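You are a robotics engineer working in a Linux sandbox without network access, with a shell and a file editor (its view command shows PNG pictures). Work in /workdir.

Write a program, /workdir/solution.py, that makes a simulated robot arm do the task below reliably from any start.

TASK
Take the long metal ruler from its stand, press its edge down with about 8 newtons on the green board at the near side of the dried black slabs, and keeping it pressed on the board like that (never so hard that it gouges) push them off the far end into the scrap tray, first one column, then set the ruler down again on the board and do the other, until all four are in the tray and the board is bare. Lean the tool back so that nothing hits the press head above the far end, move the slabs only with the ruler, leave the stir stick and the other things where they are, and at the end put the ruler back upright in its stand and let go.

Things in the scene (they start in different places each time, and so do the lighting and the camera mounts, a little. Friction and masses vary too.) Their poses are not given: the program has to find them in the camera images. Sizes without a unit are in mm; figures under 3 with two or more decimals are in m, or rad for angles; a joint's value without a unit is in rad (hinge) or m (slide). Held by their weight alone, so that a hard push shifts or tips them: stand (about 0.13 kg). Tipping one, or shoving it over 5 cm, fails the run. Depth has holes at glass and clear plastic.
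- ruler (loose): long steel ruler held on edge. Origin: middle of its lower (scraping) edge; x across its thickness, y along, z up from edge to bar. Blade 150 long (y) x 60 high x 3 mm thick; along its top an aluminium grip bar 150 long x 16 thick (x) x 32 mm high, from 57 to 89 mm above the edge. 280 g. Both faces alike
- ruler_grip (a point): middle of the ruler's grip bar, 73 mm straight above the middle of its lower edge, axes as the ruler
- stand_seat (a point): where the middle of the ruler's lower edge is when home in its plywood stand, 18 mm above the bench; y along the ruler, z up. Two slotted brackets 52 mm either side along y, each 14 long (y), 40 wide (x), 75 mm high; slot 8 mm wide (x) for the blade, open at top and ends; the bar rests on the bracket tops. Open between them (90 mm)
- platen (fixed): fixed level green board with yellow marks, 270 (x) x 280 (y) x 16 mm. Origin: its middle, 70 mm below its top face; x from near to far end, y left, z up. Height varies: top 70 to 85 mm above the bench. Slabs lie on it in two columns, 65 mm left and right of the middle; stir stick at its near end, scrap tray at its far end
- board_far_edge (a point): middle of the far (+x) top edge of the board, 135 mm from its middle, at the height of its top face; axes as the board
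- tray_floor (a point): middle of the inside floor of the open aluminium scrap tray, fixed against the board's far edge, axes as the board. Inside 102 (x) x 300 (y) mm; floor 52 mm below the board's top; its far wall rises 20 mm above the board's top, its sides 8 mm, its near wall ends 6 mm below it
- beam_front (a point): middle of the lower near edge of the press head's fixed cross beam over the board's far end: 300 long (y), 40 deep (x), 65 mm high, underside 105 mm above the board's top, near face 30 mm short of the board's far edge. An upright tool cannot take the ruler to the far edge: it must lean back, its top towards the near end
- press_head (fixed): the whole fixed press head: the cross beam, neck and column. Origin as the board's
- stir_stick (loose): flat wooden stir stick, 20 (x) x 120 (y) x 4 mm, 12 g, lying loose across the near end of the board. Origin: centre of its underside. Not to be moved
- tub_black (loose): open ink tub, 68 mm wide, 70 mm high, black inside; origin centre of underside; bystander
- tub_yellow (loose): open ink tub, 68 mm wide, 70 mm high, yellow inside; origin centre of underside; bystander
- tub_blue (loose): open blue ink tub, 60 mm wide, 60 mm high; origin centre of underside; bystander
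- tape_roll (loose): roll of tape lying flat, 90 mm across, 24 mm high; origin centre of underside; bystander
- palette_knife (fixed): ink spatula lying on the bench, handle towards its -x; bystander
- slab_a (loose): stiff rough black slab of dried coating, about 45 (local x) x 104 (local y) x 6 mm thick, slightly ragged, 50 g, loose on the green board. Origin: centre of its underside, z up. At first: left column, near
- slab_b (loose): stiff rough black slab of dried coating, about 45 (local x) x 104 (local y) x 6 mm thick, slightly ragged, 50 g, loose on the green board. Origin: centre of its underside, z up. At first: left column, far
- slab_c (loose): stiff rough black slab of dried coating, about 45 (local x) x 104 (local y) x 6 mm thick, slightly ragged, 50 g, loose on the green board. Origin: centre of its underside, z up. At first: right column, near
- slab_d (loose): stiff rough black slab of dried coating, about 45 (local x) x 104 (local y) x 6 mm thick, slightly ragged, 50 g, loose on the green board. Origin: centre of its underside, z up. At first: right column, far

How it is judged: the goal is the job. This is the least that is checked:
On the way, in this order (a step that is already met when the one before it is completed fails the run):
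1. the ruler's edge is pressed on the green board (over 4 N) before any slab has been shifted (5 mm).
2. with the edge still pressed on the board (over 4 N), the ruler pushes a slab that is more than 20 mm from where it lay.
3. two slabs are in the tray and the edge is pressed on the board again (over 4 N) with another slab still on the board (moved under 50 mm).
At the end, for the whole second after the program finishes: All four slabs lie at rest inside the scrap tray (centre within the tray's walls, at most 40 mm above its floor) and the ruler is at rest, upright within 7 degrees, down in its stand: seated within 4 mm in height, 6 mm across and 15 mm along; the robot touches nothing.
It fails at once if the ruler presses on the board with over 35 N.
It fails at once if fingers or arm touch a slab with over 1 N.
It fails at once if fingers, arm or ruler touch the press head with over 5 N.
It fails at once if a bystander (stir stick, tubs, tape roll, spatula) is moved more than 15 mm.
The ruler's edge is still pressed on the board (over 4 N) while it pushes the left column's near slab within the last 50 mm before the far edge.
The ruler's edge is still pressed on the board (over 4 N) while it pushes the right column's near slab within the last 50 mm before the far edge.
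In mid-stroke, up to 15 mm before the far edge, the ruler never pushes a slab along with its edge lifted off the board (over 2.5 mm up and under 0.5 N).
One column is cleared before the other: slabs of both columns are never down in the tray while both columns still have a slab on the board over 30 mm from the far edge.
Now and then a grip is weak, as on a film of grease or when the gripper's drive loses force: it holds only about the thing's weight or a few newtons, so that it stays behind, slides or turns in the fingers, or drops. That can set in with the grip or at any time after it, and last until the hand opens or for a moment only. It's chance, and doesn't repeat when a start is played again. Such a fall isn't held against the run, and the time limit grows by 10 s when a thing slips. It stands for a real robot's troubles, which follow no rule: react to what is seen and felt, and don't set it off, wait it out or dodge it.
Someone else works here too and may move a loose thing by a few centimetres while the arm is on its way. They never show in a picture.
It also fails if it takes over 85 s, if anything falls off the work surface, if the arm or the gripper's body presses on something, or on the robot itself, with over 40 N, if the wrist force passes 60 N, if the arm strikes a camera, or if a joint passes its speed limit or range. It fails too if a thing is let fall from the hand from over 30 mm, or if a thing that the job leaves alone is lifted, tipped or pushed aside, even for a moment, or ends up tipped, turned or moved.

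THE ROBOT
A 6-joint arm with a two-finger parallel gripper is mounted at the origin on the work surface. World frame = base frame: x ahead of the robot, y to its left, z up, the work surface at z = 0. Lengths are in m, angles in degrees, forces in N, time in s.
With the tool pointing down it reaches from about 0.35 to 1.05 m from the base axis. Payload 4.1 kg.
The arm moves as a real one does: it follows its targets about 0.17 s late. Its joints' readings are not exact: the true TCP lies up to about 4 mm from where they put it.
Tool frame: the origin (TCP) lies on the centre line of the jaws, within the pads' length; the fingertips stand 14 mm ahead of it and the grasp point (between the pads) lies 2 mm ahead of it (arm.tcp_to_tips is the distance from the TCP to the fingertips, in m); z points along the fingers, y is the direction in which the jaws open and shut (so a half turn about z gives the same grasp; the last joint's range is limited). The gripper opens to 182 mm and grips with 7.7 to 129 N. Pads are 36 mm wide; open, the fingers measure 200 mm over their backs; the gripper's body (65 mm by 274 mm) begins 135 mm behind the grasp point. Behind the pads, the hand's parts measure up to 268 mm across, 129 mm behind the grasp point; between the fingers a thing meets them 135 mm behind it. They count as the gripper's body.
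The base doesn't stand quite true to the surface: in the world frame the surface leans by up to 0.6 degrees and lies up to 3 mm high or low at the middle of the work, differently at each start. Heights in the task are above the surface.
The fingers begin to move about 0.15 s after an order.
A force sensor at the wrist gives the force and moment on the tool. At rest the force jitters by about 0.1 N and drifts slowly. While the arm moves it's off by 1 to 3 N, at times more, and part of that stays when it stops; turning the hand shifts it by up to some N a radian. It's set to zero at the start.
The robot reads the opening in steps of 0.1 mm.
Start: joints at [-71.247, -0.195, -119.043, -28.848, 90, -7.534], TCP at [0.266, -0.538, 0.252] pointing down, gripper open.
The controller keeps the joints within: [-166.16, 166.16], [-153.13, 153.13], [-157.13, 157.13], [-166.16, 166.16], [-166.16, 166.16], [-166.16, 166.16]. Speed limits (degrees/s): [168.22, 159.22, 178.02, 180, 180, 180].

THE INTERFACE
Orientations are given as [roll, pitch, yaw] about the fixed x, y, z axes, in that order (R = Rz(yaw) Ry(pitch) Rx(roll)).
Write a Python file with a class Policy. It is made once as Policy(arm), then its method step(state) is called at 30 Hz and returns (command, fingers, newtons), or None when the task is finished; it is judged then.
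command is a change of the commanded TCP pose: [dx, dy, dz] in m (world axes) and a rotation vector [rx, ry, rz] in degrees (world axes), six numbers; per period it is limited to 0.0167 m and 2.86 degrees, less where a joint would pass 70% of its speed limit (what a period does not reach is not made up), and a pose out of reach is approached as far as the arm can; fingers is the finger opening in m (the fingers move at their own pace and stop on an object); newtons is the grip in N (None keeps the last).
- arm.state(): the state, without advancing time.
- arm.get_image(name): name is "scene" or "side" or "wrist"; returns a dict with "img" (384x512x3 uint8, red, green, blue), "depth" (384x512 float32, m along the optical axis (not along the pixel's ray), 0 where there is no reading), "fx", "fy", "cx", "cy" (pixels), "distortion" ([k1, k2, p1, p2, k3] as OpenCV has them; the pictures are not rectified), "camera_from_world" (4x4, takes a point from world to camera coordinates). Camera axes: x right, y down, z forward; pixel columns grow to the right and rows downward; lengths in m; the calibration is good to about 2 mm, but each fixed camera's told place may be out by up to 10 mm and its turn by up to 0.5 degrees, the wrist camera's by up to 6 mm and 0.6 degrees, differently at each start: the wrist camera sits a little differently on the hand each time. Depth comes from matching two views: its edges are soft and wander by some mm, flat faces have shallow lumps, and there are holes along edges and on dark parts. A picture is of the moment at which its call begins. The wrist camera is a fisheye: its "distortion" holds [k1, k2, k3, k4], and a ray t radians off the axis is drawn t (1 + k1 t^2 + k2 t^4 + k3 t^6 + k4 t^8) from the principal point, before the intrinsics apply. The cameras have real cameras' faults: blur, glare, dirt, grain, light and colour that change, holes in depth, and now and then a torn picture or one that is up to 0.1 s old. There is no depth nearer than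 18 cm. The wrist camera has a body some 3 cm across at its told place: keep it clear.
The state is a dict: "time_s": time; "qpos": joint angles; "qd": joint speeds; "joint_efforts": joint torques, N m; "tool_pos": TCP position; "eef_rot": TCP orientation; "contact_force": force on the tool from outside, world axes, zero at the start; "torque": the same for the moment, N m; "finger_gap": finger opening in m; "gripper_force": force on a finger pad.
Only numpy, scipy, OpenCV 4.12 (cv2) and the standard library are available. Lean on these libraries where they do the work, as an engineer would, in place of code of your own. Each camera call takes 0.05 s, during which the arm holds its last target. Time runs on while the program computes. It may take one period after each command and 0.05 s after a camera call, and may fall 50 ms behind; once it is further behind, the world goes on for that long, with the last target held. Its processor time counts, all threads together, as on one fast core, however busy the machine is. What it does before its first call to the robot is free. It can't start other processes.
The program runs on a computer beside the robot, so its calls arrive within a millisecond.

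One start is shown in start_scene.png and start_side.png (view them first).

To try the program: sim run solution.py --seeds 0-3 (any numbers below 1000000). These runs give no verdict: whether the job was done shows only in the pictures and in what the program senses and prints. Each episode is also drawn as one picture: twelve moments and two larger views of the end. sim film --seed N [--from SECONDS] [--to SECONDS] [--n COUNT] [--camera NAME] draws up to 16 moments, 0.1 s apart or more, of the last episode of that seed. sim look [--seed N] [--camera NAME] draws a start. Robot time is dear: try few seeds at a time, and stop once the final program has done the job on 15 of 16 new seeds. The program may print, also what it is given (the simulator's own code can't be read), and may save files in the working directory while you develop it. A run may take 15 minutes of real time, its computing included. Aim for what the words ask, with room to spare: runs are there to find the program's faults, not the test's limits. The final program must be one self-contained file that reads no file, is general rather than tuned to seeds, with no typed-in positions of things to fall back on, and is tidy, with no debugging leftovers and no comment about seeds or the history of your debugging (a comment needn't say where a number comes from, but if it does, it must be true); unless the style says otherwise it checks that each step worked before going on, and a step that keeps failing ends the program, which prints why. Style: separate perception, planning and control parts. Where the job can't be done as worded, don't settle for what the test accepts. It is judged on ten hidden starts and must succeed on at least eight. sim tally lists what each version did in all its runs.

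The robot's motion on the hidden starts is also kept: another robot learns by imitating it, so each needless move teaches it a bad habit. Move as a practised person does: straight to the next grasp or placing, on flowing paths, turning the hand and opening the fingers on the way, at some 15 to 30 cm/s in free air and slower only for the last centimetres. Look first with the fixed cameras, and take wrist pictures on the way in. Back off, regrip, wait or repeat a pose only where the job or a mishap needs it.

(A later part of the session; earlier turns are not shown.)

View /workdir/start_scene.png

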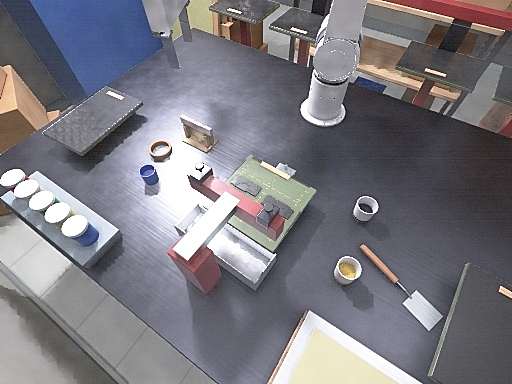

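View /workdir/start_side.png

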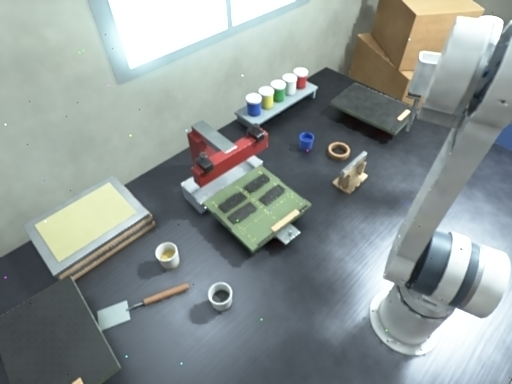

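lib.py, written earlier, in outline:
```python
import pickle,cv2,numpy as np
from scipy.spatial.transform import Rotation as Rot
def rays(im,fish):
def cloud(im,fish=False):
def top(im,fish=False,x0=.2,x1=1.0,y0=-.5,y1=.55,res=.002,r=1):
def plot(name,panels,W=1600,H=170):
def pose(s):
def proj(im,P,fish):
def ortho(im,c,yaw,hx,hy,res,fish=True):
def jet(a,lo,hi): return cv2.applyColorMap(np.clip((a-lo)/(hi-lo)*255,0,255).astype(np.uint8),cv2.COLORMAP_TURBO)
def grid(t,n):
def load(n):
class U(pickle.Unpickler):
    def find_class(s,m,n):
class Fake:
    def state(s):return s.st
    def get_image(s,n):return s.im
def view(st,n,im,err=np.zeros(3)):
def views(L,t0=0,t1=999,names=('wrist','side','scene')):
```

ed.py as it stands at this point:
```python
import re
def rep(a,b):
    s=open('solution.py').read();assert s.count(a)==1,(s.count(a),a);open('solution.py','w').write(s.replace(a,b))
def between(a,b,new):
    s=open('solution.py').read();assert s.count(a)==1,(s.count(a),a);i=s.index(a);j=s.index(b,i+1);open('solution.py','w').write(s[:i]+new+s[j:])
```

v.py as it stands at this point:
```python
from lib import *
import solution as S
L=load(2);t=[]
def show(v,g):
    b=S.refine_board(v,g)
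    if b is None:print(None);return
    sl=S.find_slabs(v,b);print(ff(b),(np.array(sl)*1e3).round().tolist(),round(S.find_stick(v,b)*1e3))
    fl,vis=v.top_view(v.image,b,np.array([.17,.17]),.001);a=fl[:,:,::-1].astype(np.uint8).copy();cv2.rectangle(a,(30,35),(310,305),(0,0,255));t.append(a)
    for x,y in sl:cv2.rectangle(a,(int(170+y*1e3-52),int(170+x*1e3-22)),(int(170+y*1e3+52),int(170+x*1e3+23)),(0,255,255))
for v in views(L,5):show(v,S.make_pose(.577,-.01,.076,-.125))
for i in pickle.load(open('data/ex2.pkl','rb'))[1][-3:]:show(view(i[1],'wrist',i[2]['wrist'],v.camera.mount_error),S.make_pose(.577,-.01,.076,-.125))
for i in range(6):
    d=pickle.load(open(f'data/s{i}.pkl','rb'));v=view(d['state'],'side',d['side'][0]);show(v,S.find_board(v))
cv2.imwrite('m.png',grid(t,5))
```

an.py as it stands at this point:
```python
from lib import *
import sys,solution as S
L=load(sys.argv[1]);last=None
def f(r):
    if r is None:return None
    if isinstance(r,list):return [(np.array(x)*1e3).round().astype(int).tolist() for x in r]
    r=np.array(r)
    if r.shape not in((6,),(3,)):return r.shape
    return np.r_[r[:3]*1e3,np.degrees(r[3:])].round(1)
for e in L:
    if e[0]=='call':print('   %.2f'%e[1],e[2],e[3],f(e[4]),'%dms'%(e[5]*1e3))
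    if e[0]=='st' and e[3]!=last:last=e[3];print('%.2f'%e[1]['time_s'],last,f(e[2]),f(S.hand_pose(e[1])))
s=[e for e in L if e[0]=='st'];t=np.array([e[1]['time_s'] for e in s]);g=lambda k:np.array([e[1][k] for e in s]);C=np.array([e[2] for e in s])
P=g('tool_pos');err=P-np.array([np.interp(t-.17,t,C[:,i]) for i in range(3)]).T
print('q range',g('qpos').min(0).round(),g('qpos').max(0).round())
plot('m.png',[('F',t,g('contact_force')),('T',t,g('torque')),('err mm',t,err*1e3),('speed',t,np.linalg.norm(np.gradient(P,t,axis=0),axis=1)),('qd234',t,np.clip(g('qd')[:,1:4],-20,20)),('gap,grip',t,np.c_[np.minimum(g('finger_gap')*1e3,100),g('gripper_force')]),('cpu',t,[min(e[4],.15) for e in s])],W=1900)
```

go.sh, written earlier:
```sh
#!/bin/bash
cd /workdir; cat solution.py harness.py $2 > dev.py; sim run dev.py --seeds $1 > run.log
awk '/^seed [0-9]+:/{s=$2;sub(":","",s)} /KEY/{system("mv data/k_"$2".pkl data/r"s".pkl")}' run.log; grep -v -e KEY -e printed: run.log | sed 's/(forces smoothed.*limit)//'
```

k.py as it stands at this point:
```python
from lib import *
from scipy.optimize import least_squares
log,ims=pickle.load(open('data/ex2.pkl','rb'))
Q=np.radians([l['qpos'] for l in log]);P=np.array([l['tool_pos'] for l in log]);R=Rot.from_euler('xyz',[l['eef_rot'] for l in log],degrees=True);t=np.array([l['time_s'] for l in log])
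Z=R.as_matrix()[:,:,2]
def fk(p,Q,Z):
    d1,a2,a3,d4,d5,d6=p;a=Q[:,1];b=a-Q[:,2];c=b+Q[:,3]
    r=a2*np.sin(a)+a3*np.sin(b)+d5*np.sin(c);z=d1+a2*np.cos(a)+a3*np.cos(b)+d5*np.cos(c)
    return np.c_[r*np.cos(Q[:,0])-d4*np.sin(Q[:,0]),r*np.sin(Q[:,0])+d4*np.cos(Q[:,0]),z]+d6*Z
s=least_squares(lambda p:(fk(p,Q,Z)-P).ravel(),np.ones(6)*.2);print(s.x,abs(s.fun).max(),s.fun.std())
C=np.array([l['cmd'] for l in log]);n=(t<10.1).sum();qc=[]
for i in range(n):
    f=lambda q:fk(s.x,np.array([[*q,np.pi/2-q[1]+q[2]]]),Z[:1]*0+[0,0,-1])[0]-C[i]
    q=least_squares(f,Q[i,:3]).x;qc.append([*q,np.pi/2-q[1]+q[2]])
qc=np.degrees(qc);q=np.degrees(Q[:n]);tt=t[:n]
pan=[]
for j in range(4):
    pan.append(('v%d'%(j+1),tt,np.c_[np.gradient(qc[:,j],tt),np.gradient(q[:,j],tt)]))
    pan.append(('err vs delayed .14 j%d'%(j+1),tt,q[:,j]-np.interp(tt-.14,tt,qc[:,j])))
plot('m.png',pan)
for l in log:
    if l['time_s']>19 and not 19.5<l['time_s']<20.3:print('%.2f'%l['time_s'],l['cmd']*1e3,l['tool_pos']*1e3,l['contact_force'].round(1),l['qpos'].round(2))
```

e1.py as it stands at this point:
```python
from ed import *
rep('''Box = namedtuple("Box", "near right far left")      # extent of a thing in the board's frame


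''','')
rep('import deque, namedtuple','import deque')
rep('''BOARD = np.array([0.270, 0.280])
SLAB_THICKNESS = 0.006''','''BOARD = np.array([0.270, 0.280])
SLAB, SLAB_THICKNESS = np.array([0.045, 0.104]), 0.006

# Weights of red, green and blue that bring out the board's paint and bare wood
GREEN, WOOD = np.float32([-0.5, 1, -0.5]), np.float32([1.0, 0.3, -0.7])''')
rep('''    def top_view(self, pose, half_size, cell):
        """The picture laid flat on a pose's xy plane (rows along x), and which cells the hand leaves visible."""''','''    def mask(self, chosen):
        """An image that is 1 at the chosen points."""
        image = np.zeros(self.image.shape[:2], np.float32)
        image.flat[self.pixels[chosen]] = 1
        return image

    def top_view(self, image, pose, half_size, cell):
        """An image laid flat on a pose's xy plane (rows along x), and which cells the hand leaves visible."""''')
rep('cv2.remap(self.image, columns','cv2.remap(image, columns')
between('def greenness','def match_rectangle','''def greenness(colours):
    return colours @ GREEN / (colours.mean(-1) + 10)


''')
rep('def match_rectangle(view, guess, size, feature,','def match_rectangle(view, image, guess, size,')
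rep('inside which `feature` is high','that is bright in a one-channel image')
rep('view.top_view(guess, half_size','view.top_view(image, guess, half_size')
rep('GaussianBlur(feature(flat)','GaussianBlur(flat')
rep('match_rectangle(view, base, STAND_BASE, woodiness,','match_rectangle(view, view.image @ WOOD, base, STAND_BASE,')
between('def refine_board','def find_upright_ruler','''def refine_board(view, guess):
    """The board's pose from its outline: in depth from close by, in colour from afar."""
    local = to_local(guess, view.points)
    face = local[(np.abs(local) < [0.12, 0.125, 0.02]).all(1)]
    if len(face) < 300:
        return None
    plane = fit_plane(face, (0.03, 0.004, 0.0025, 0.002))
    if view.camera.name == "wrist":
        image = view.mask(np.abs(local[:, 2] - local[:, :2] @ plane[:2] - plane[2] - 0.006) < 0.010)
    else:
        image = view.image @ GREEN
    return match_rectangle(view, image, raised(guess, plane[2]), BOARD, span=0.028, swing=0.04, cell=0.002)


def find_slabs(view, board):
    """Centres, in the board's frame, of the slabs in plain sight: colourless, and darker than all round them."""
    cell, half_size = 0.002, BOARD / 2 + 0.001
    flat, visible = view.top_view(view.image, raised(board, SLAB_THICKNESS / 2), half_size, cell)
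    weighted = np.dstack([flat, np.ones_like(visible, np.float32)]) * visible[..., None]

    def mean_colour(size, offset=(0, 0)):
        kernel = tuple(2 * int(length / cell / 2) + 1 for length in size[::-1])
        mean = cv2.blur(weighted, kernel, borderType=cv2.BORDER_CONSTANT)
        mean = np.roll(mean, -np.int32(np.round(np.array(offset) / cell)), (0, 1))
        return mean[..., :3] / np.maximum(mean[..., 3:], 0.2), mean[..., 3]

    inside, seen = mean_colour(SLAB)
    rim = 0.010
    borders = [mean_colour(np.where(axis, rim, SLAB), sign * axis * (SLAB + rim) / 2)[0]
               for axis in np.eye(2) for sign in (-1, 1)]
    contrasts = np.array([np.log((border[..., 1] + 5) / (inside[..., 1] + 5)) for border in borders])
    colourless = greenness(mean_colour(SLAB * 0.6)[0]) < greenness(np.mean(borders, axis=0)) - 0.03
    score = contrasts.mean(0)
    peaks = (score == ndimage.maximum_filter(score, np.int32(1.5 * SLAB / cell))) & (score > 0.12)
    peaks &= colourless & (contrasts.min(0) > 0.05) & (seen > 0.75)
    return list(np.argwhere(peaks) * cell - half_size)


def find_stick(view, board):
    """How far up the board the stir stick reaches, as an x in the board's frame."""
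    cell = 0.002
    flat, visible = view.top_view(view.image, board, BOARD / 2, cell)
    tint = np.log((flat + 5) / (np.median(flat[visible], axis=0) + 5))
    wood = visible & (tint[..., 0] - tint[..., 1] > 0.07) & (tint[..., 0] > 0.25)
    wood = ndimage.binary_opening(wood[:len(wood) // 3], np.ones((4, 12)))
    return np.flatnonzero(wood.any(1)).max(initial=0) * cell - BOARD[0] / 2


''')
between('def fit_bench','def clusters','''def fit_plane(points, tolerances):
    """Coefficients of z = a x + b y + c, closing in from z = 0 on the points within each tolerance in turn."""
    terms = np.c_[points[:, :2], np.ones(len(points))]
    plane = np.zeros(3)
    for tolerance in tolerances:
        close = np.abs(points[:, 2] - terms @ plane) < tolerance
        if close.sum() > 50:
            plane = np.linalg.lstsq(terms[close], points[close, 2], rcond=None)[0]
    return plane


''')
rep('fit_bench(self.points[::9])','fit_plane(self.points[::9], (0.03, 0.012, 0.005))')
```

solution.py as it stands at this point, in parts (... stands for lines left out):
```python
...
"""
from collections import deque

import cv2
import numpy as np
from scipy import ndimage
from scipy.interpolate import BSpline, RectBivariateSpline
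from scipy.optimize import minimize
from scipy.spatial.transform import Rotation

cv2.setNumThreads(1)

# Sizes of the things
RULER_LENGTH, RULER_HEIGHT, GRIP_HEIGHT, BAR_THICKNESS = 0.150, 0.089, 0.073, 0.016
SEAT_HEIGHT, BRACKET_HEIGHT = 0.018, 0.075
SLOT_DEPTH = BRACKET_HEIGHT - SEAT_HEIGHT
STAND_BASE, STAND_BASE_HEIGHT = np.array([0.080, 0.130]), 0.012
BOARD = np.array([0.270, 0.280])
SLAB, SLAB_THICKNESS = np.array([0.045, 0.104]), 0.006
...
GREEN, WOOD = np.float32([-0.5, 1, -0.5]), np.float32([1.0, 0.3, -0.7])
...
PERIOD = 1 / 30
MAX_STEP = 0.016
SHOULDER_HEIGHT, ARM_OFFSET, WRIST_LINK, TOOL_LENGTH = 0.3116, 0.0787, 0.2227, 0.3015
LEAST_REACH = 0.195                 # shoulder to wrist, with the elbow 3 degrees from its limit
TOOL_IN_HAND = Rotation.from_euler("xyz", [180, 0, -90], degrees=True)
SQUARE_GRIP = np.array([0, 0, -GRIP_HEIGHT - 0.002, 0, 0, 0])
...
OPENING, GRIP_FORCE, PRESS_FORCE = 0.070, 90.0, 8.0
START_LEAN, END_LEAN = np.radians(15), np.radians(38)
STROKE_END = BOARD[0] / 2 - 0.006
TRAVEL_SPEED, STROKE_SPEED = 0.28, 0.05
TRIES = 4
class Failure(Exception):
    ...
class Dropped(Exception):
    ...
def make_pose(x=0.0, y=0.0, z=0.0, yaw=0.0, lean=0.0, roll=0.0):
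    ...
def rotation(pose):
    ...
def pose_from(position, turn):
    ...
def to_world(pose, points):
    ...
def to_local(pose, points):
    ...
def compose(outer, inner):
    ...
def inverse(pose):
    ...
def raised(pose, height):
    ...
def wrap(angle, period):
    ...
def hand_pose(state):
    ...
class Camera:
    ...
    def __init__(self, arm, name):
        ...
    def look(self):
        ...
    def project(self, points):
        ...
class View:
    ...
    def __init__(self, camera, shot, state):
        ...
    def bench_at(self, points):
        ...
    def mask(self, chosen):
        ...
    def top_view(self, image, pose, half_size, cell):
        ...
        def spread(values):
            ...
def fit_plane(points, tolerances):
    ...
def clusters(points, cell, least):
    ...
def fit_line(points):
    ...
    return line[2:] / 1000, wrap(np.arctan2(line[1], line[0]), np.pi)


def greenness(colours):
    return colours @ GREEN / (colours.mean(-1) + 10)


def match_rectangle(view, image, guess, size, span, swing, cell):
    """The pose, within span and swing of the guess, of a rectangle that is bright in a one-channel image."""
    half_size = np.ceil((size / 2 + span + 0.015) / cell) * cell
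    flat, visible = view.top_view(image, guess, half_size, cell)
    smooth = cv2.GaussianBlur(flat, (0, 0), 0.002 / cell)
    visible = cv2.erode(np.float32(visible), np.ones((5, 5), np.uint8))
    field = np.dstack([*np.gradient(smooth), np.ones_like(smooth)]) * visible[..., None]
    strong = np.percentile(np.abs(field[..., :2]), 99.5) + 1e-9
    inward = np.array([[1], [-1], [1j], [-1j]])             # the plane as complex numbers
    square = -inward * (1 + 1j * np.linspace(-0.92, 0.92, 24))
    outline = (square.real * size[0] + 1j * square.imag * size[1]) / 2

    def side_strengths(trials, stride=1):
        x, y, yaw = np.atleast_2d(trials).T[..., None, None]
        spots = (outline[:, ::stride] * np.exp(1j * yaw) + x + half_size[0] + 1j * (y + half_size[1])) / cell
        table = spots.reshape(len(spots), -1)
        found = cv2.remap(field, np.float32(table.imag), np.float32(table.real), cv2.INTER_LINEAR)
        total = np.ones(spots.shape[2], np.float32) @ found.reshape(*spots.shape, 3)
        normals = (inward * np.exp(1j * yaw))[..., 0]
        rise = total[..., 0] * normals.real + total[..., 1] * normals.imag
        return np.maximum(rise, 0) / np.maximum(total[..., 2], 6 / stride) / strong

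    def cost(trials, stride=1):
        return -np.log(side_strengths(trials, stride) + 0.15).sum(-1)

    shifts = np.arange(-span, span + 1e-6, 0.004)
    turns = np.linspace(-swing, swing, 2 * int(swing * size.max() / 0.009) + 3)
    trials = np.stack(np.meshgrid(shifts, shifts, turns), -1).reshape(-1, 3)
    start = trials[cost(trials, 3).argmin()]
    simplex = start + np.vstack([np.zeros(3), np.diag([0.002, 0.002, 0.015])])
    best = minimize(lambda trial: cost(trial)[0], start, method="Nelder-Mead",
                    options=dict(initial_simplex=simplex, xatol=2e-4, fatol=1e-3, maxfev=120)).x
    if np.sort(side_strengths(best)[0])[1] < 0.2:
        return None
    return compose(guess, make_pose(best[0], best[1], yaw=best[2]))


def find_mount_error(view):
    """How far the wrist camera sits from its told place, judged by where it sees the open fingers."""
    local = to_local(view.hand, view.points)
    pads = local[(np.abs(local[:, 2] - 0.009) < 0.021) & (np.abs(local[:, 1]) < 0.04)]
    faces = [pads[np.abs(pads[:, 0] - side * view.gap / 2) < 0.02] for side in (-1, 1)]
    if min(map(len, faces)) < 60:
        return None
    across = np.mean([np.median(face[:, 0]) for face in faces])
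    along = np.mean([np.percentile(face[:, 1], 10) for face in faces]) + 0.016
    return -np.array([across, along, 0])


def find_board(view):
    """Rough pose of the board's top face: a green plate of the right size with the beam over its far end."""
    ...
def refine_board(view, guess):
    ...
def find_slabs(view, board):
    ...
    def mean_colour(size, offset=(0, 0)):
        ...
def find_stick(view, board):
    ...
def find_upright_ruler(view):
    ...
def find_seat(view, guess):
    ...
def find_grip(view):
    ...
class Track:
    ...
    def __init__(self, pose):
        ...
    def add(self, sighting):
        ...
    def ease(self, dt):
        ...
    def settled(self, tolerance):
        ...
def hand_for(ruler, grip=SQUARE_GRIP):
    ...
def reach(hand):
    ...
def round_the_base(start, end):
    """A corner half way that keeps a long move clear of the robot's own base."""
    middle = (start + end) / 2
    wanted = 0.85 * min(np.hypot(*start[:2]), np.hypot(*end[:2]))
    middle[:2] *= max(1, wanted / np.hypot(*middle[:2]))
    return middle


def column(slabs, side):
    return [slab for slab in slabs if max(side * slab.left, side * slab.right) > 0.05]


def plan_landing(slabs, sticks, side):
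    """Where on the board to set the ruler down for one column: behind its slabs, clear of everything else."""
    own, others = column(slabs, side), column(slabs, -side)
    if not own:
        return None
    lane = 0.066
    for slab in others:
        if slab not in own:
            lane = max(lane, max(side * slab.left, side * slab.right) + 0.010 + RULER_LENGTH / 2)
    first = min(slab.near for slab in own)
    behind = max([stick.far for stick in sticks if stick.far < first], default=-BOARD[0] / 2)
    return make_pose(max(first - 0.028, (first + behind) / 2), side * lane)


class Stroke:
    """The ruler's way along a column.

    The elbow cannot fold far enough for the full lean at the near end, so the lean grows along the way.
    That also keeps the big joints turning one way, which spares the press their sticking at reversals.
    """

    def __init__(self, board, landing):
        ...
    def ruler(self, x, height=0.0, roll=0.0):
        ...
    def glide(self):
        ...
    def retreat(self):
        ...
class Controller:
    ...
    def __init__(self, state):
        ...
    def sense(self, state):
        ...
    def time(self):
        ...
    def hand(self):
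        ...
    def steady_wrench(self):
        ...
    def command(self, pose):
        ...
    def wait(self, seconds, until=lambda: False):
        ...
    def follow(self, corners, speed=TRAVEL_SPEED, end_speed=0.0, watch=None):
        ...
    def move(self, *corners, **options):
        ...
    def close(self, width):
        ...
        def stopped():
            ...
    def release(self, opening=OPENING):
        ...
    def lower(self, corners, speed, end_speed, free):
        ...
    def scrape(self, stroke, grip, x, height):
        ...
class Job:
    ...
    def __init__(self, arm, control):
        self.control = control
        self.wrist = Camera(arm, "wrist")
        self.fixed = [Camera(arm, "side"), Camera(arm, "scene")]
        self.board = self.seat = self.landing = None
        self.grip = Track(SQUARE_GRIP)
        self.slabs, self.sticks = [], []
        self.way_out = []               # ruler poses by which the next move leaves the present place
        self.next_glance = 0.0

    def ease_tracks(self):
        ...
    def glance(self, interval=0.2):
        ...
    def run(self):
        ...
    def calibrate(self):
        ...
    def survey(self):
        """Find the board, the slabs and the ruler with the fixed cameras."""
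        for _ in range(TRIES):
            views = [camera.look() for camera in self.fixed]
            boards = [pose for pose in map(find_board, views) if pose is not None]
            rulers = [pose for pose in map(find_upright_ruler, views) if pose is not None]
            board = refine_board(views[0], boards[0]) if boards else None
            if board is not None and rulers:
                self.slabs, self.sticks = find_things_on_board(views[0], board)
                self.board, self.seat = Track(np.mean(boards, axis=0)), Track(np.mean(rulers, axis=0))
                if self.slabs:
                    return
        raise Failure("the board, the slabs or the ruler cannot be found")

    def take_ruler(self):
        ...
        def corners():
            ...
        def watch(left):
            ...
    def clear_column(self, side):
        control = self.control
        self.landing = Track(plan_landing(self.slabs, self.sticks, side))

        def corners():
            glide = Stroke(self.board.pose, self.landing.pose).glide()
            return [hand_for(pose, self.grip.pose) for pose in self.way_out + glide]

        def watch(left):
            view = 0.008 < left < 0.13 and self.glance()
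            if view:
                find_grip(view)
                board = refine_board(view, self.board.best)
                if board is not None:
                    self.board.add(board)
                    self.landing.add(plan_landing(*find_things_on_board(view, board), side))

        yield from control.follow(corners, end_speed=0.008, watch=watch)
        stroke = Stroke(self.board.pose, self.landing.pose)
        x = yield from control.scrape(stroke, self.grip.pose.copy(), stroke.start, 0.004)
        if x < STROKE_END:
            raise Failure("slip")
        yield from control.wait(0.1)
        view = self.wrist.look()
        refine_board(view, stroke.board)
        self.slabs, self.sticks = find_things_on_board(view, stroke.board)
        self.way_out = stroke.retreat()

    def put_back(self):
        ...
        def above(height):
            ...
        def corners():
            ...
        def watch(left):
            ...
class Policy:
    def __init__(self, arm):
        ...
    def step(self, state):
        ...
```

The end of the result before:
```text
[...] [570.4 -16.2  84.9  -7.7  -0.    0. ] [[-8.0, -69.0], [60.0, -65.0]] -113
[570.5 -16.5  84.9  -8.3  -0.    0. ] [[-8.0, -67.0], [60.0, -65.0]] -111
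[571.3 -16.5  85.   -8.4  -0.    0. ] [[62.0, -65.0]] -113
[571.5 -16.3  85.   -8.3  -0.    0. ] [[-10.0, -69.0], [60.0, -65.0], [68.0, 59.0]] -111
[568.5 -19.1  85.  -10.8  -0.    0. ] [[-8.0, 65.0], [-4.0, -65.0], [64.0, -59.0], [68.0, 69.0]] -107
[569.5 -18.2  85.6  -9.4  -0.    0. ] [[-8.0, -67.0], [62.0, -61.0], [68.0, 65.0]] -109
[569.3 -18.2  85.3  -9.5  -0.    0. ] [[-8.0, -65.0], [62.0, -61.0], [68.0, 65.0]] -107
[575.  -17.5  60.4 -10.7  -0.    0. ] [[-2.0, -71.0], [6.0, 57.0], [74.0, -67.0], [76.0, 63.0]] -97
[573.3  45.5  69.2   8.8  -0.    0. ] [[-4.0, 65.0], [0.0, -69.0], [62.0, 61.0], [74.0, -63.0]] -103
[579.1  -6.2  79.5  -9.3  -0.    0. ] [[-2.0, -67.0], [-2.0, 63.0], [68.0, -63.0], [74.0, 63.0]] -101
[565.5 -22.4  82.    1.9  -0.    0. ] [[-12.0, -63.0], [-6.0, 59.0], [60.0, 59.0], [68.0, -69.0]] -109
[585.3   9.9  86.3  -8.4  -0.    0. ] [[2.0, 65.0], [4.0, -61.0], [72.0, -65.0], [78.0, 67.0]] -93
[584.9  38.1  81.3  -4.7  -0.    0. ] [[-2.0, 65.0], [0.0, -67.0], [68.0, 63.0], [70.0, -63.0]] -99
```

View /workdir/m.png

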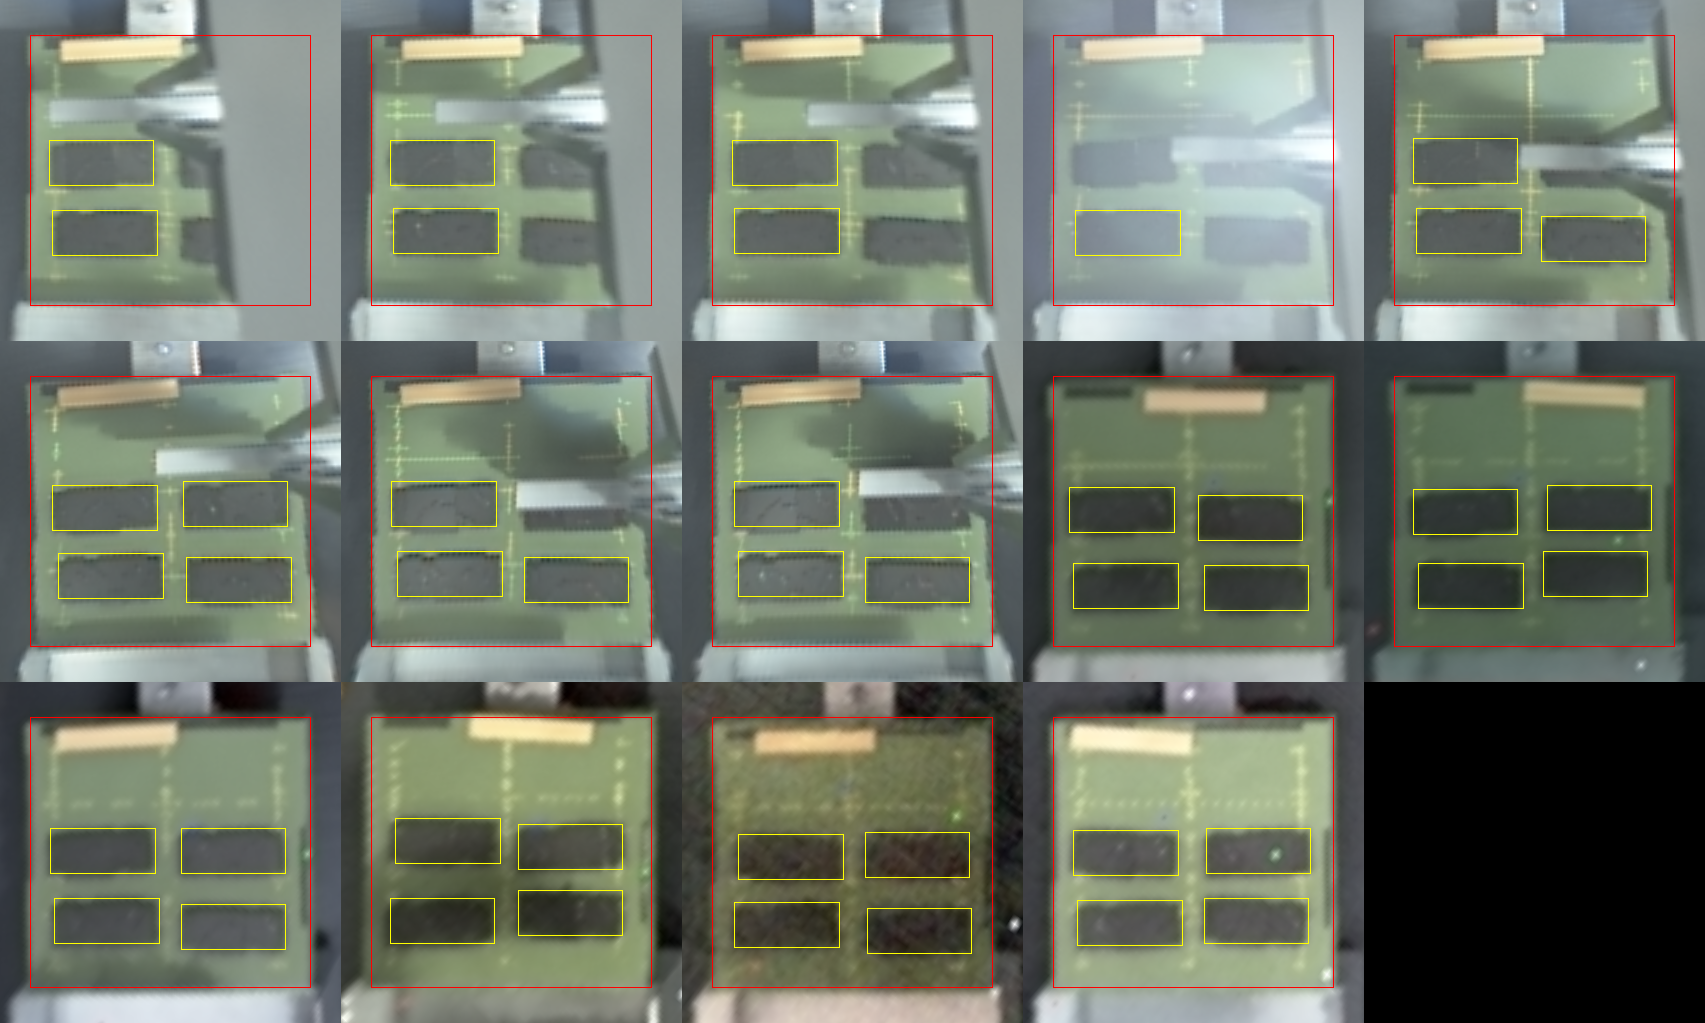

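```bash
cd /workdir; cat > v2.py <<'E'
from lib import *
import solution as S
L=load(2);t=[];m=S.match_rectangle
def mr(v,im,g,*a,**k):
    b=m(v,im,g,*a,**k);fl,vis=v.top_view(im,b,np.array([.17,.17]),.001);c,_=v.top_view(v.image,b,np.array([.17,.17]),.001)
    c=c[:,:,::-1]*.8;c[...,2]+=fl*50;c=c.astype(np.uint8).copy();cv2.rectangle(c,(30,35),(310,305),(0,255,255));t.append(cv2.resize(c,None,fx=1.4,fy=1.4))
    P=S.to_local(b,v.points);q=P[(abs(P-[.105,0,.1375])<[.015,.08,.022]).all(1)];p=np.polyfit(q[:,1],q[:,0],1);print(ff(b),len(q),p[1],np.degrees(b[3]-p[0]))
    return b
S.match_rectangle=mr
V=views(L,5);V+=[view(i[1],'wrist',i[2]['wrist'],V[0].camera.mount_error) for i in pickle.load(open('data/ex2.pkl','rb'))[1][-3:]]
for v in V:S.refine_board(v,S.make_pose(.577,-.01,.076,-.125))
cv2.imwrite('m.png',grid(t,4))
E
python3 v2.py
```

View /workdir/m.png

```text
[569.8 -17.1  84.5  -8.2  -0.    0. ] 413 0.10467086032261946 -8.61555490504168
[570.4 -16.2  84.9  -7.7  -0.    0. ] 697 0.10442820310607419 -8.87837684640365
[570.5 -16.5  84.9  -8.3  -0.    0. ] 893 0.1040701532602001 -8.623554433177063
[571.3 -16.5  85.   -8.4  -0.    0. ] 1119 0.1035479041820615 -8.455862598171294
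[571.5 -16.3  85.   -8.3  -0.    0. ] 1221 0.10330833013906048 -8.368463908989897
[568.5 -19.1  85.  -10.8  -0.    0. ] 917 0.10559672490424793 -8.012748433283557
[569.5 -18.2  85.6  -9.4  -0.    0. ] 1020 0.10486173610870433 -8.0813599331878
[569.3 -18.2  85.3  -9.5  -0.    0. ] 1099 0.1050330189376955 -8.067611616172695
```

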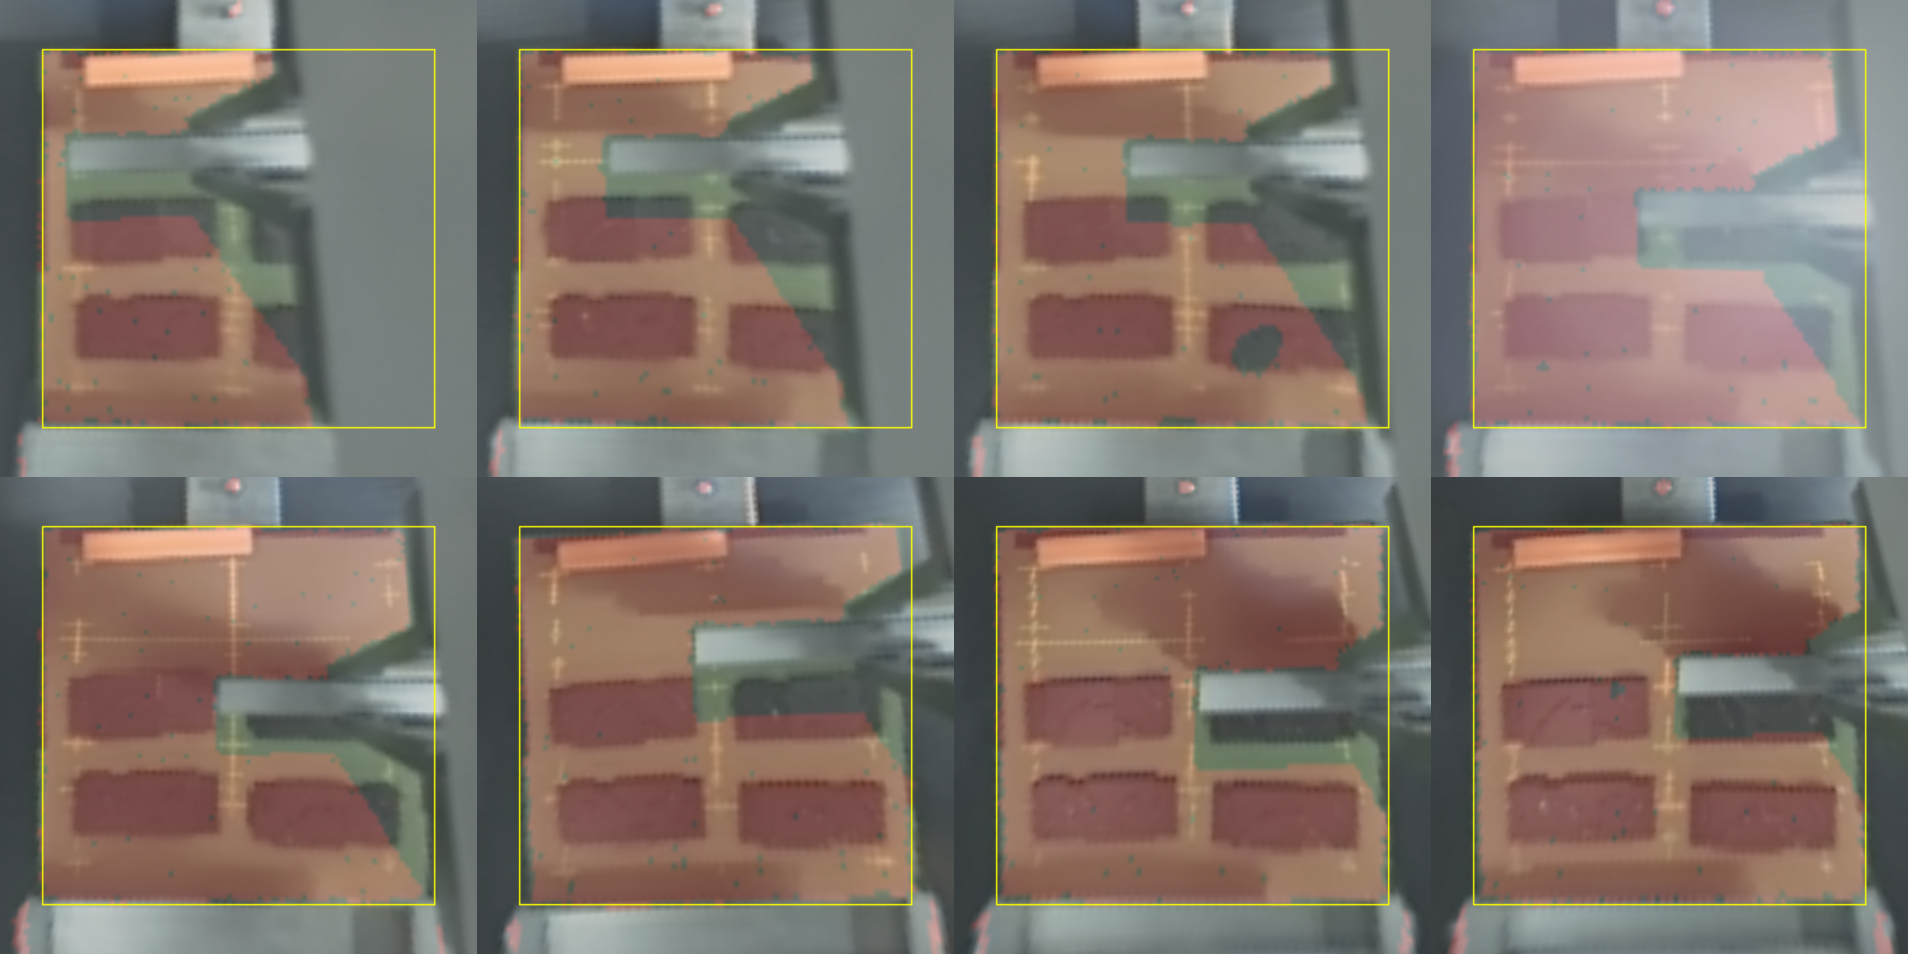

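```bash
cd /workdir; cat > e1.py <<'E'
from ed import *
rep('import minimize','import least_squares')
between('def match_rectangle','def find_mount_error','''def match_rectangle(view, image, guess, size, span, swing, cell):
    """The pose, within span and swing of the guess, of a rectangle that is bright in a one-channel image."""
    half_size = np.ceil((size / 2 + span + 0.015) / cell) * cell
    flat, visible = view.top_view(image, guess, half_size, cell)
    visible = cv2.erode(np.float32(visible), np.ones((5, 5), np.uint8))
    slopes = np.gradient(cv2.GaussianBlur(flat, (0, 0), 0.002 / cell)) * visible
    field = np.dstack([*slopes / (np.percentile(np.abs(slopes), 99.5) + 1e-9), visible]).astype(np.float32)
    inward = np.array([[1], [-1], [1j], [-1j]])             # the plane as complex numbers
    square = -inward * (1 + 1j * np.linspace(-0.9, 0.9, 40))
    outline = (square.real * size[0] + 1j * square.imag * size[1]) / 2

    def sample(spots, normals):
        table = (spots.reshape(len(spots), -1) + complex(*half_size)) / cell
        found = cv2.remap(field, np.float32(table.imag), np.float32(table.real), cv2.INTER_LINEAR)
        found = found.reshape(*spots.shape, 3)
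        return found[..., 0] * normals.real + found[..., 1] * normals.imag, found[..., 2]

    # Search for the pose at which all visible sides lie on steps of brightness.
    shifts = np.arange(-span, span + 1e-6, 0.004)
    yaws = np.linspace(-swing, swing, 2 * int(swing * size.max() / 0.009) + 3)
    x, y, yaws = np.reshape(np.meshgrid(shifts, shifts, yaws), (3, -1, 1, 1))
    rises, seen = sample(outline[:, 2::5] * np.exp(1j * yaws) + x + 1j * y, inward * np.exp(1j * yaws))
    sides = np.maximum(rises.sum(-1), 0) / np.maximum(seen.sum(-1), 2.5)
    best = np.log(sides + 0.2).sum(-1).argmax()
    centre, yaw = (x + 1j * y)[best].item(), yaws[best].item()

    # Then fit shift, turn and a common margin to the places of those steps.
    arms, normals = outline * np.exp(1j * yaw), np.broadcast_to(inward * np.exp(1j * yaw), outline.shape)
    depths = np.linspace(-0.008, 0.008, 33)
    rises, _ = sample((centre + arms)[..., None] + normals[..., None] * depths, normals[..., None])
    peaks = rises.max(-1)
    weights = np.maximum(rises - 0.5 * peaks[..., None], 1e-9)
    offsets = weights @ depths / weights.sum(-1)
    _, seen = sample((centre + arms + normals * offsets)[..., None] + normals[..., None] * [-0.002, 0.002], 0j)
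    good = (peaks > 0.3) & (seen.min(-1) > 0.99)
    if np.sort(good.sum(1))[1] < 6:
        return None
    terms = np.dstack([normals.real, normals.imag, (1j * arms * normals.conj()).real, np.ones(arms.shape)])[good]
    fit = least_squares(lambda change: terms @ change - offsets[good], np.zeros(4), lambda _: terms,
                        loss="soft_l1", f_scale=0.0007)
    if np.median(np.abs(fit.fun)) > 0.002:
        return None
    return compose(guess, make_pose(centre.real + fit.x[0], centre.imag + fit.x[1], yaw=yaw + fit.x[2]))


''')
between('def column(','class Stroke','''def column(slabs, side):
    return [slab for slab in slabs if side * slab[1] > 0]


def updated_slabs(known, seen):
    """The known slabs, each moved to where it has been seen again; hidden ones stay as they were."""
    return [next((new for new in seen if (np.abs(new - old) < 0.8 * SLAB).all()), old) for old in known]


def plan_landing(slabs, stick_x, side):
    """Where on the board to set the ruler down for one column: behind its slabs, clear of everything else."""
    lanes = [side * slab[1] + (SLAB[1] + RULER_LENGTH) / 2 + 0.009 for slab in column(slabs, -side)]
    first = min(slab[0] for slab in column(slabs, side)) - SLAB[0] / 2
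    x = np.clip((first + stick_x) / 2, first - 0.030, first - 0.012)
    return make_pose(x, side * max([0.066, *lanes]))


''')
rep('self.slabs, self.sticks = [], []','self.slabs, self.stick_x = [], None')
rep('self.slabs, self.sticks = find_things_on_board(views[0], board)','self.slabs, self.stick_x = find_slabs(views[0], board), find_stick(views[0], board)')
rep('self.slabs, self.sticks, side))','self.slabs, self.stick_x, side))')
rep('self.landing.add(plan_landing(*find_things_on_board(view, board), side))','''self.slabs = updated_slabs(self.slabs, find_slabs(view, board))
                    self.landing.add(plan_landing(self.slabs, self.stick_x, side))''')
rep('self.slabs, self.sticks = find_things_on_board(view, stroke.board)','''seen = find_slabs(view, stroke.board)
        self.slabs = column(seen, side) + updated_slabs(column(self.slabs, -side), seen)''')
rep('Track(np.mean(boards, axis=0))','Track(np.mean([board, *boards[1:]], axis=0))')
E
python3 e1.py; python3 v.py && ./go.sh 2; python3 an.py 2
```

View /workdir/m.png

```text
[569.3 -19.7  84.5  -8.2  -0.    0. ] [[-8.0, -65.0], [62.0, -63.0]] -109
[569.9 -18.9  84.9  -8.5  -0.    0. ] [[-8.0, -67.0], [62.0, -63.0]] -111
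[569.7 -18.5  84.9  -8.5  -0.    0. ] [[-8.0, -65.0], [62.0, -63.0]] -111
[571.1 -18.3  85.   -8.5  -0.    0. ] [[62.0, -63.0]] -113
[571.  -18.7  85.   -8.4  -0.    0. ] [[-8.0, -67.0], [62.0, -63.0], [68.0, 61.0]] -111
[569.  -18.8  85.   -8.7  -0.    0. ] [[-8.0, -65.0], [-6.0, 65.0], [62.0, -61.0], [70.0, 65.0]] -111
[568.7 -17.7  85.6  -8.7  -0.    0. ] [[-8.0, -67.0], [62.0, -61.0], [68.0, 65.0]] -109
[568.6 -17.9  85.3  -8.6  -0.    0. ] [[-8.0, -65.0], [62.0, -61.0], [70.0, 65.0]] -109
[575.2 -18.2  60.4 -10.8  -0.    0. ] [[-2.0, -69.0], [6.0, 59.0], [74.0, -65.0], [74.0, 63.0]] -97
[573.2  45.6  69.2   9.1  -0.    0. ] [[-4.0, 65.0], [0.0, -69.0], [62.0, 61.0], [74.0, -65.0]] -101
[580.1  -7.6  79.5  -9.4  -0.    0. ] [[-4.0, -67.0], [-4.0, 63.0], [66.0, -61.0], [72.0, 65.0]] -103
[563.7 -21.3  82.    1.5  -0.    0. ] [[-10.0, -65.0], [-6.0, 59.0], [62.0, 59.0], [70.0, -69.0]] -107
[587.5   8.8  86.3  -8.7  -0.    0. ] [[0.0, 65.0], [2.0, -61.0], [70.0, -63.0], [74.0, 67.0]] -95
[584.5  38.9  81.3  -4.8  -0.    0. ] [[0.0, -69.0], [0.0, 65.0], [68.0, 61.0], [72.0, -63.0]] -99
seed 2: ran (4.9 s)
  peaks : {'wrist_N': 5.8, 'joint_speed': 0.29}
    Traceback (most recent call last):
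      File "/workdir/dev.py", line 775, in step
        try: r=super().step(st)
               ~~~~~~~~~~~~^^^^
      File "/workdir/dev.py", line 742, in step
        return next(self.commands, None)
      File "/workdir/dev.py", line 625, in run
        yield from self.clear_column(1 if column(self.slabs, 1) else -1)
      File "/workdir/dev.py", line 692, in clear_column
        yield from control.follow(corners, end_speed=0.008, watch=watch)
      File "/workdir/dev.py", line 526, in follow
        yield self.command(curve(progress))
              ~~~~~~~~~~~~^^^^^^^^^^^^^^^^^
      File "/workdir/dev.py", line 489, in command
        raise Dropped
    program.Dropped
seed 2 drawn, picture: /workdir/pics/film_9_2.png
1 run
   0.00 find_mount_error wrist [ 0.4 -3.2 -0. ] 0ms
   0.05 find_mount_error wrist [ 0.4 -2.9 -0. ] 0ms
   0.10 find_mount_error wrist [ 0.3 -3.1 -0. ] 0ms
   0.20 find_board side [586.4  -9.3  78.2  -7.7   0.    0. ] 4ms
   0.20 find_board scene [568.7  -9.9  74.1  -6.8   0.    0. ] 3ms
   0.20 find_upright_ruler side [ 442.2 -334.7    1.9   -1.6   -0.     0. ] 4ms
   0.20 find_upright_ruler scene [ 431.3 -336.9   -2.2   -3.3   -0.     0. ] 3ms
   0.20 refine_board side [578.7  -7.5  79.6  -9.9  -0.    0. ] 11ms
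   0.20 find_slabs side [[-2, -67], [-2, 63], [68, -61], [72, 67]] 7ms
   0.20 find_stick side () 4ms
0.00 take_ruler/follow [ 266.  -537.   251.7   26.2    0.     0.1] [ 265.6 -537.5  251.8   26.3    0.     0.1]
   1.38 find_upright_ruler wrist [ 429.2 -341.3   17.8   -3.6   -0.     0. ] 0ms
   1.60 find_upright_ruler wrist [ 430.8 -341.1   18.    -3.9   -0.     0. ] 3ms
   1.82 find_upright_ruler wrist [ 431.3 -340.    18.    -4.6   -0.     0. ] 0ms
   2.03 find_upright_ruler wrist [ 431.2 -341.8   17.8   -4.2   -0.     0. ] 0ms
   2.25 find_upright_ruler wrist [ 431.1 -339.2   17.5   -4.5   -0.     0. ] 4ms
   2.47 find_upright_ruler wrist [ 431.  -340.2   17.5   -3.8   -0.     0. ] 0ms
2.58 take_ruler/close/wait [ 431.2 -340.2   92.7   -4.3   -0.     0. ] [ 432.1 -342.4   98.7   -4.4    0.1   -0.1]
   3.08 find_grip wrist [  0.    1.  -76.7   0.   -0.    0.2] 3ms
   3.08 find_seat wrist [ 431.5 -341.7   16.    -4.1    0.     0. ] 15ms
3.08 clear_column/follow [ 431.2 -340.2   93.4   -4.3   -0.     0. ] [ 431.8 -340.6   94.    -4.3    0.1   -0.1]
3.60  [ 431.2 -340.2  167.6   -4.3   -0.     0. ] [ 426.9 -335.5  128.5   -4.3   -0.6    0.5]
q range [ -71.   -5. -136.  -57.   90.   -8.] [ -46.   11. -119.  -29.   90.   48.]
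```

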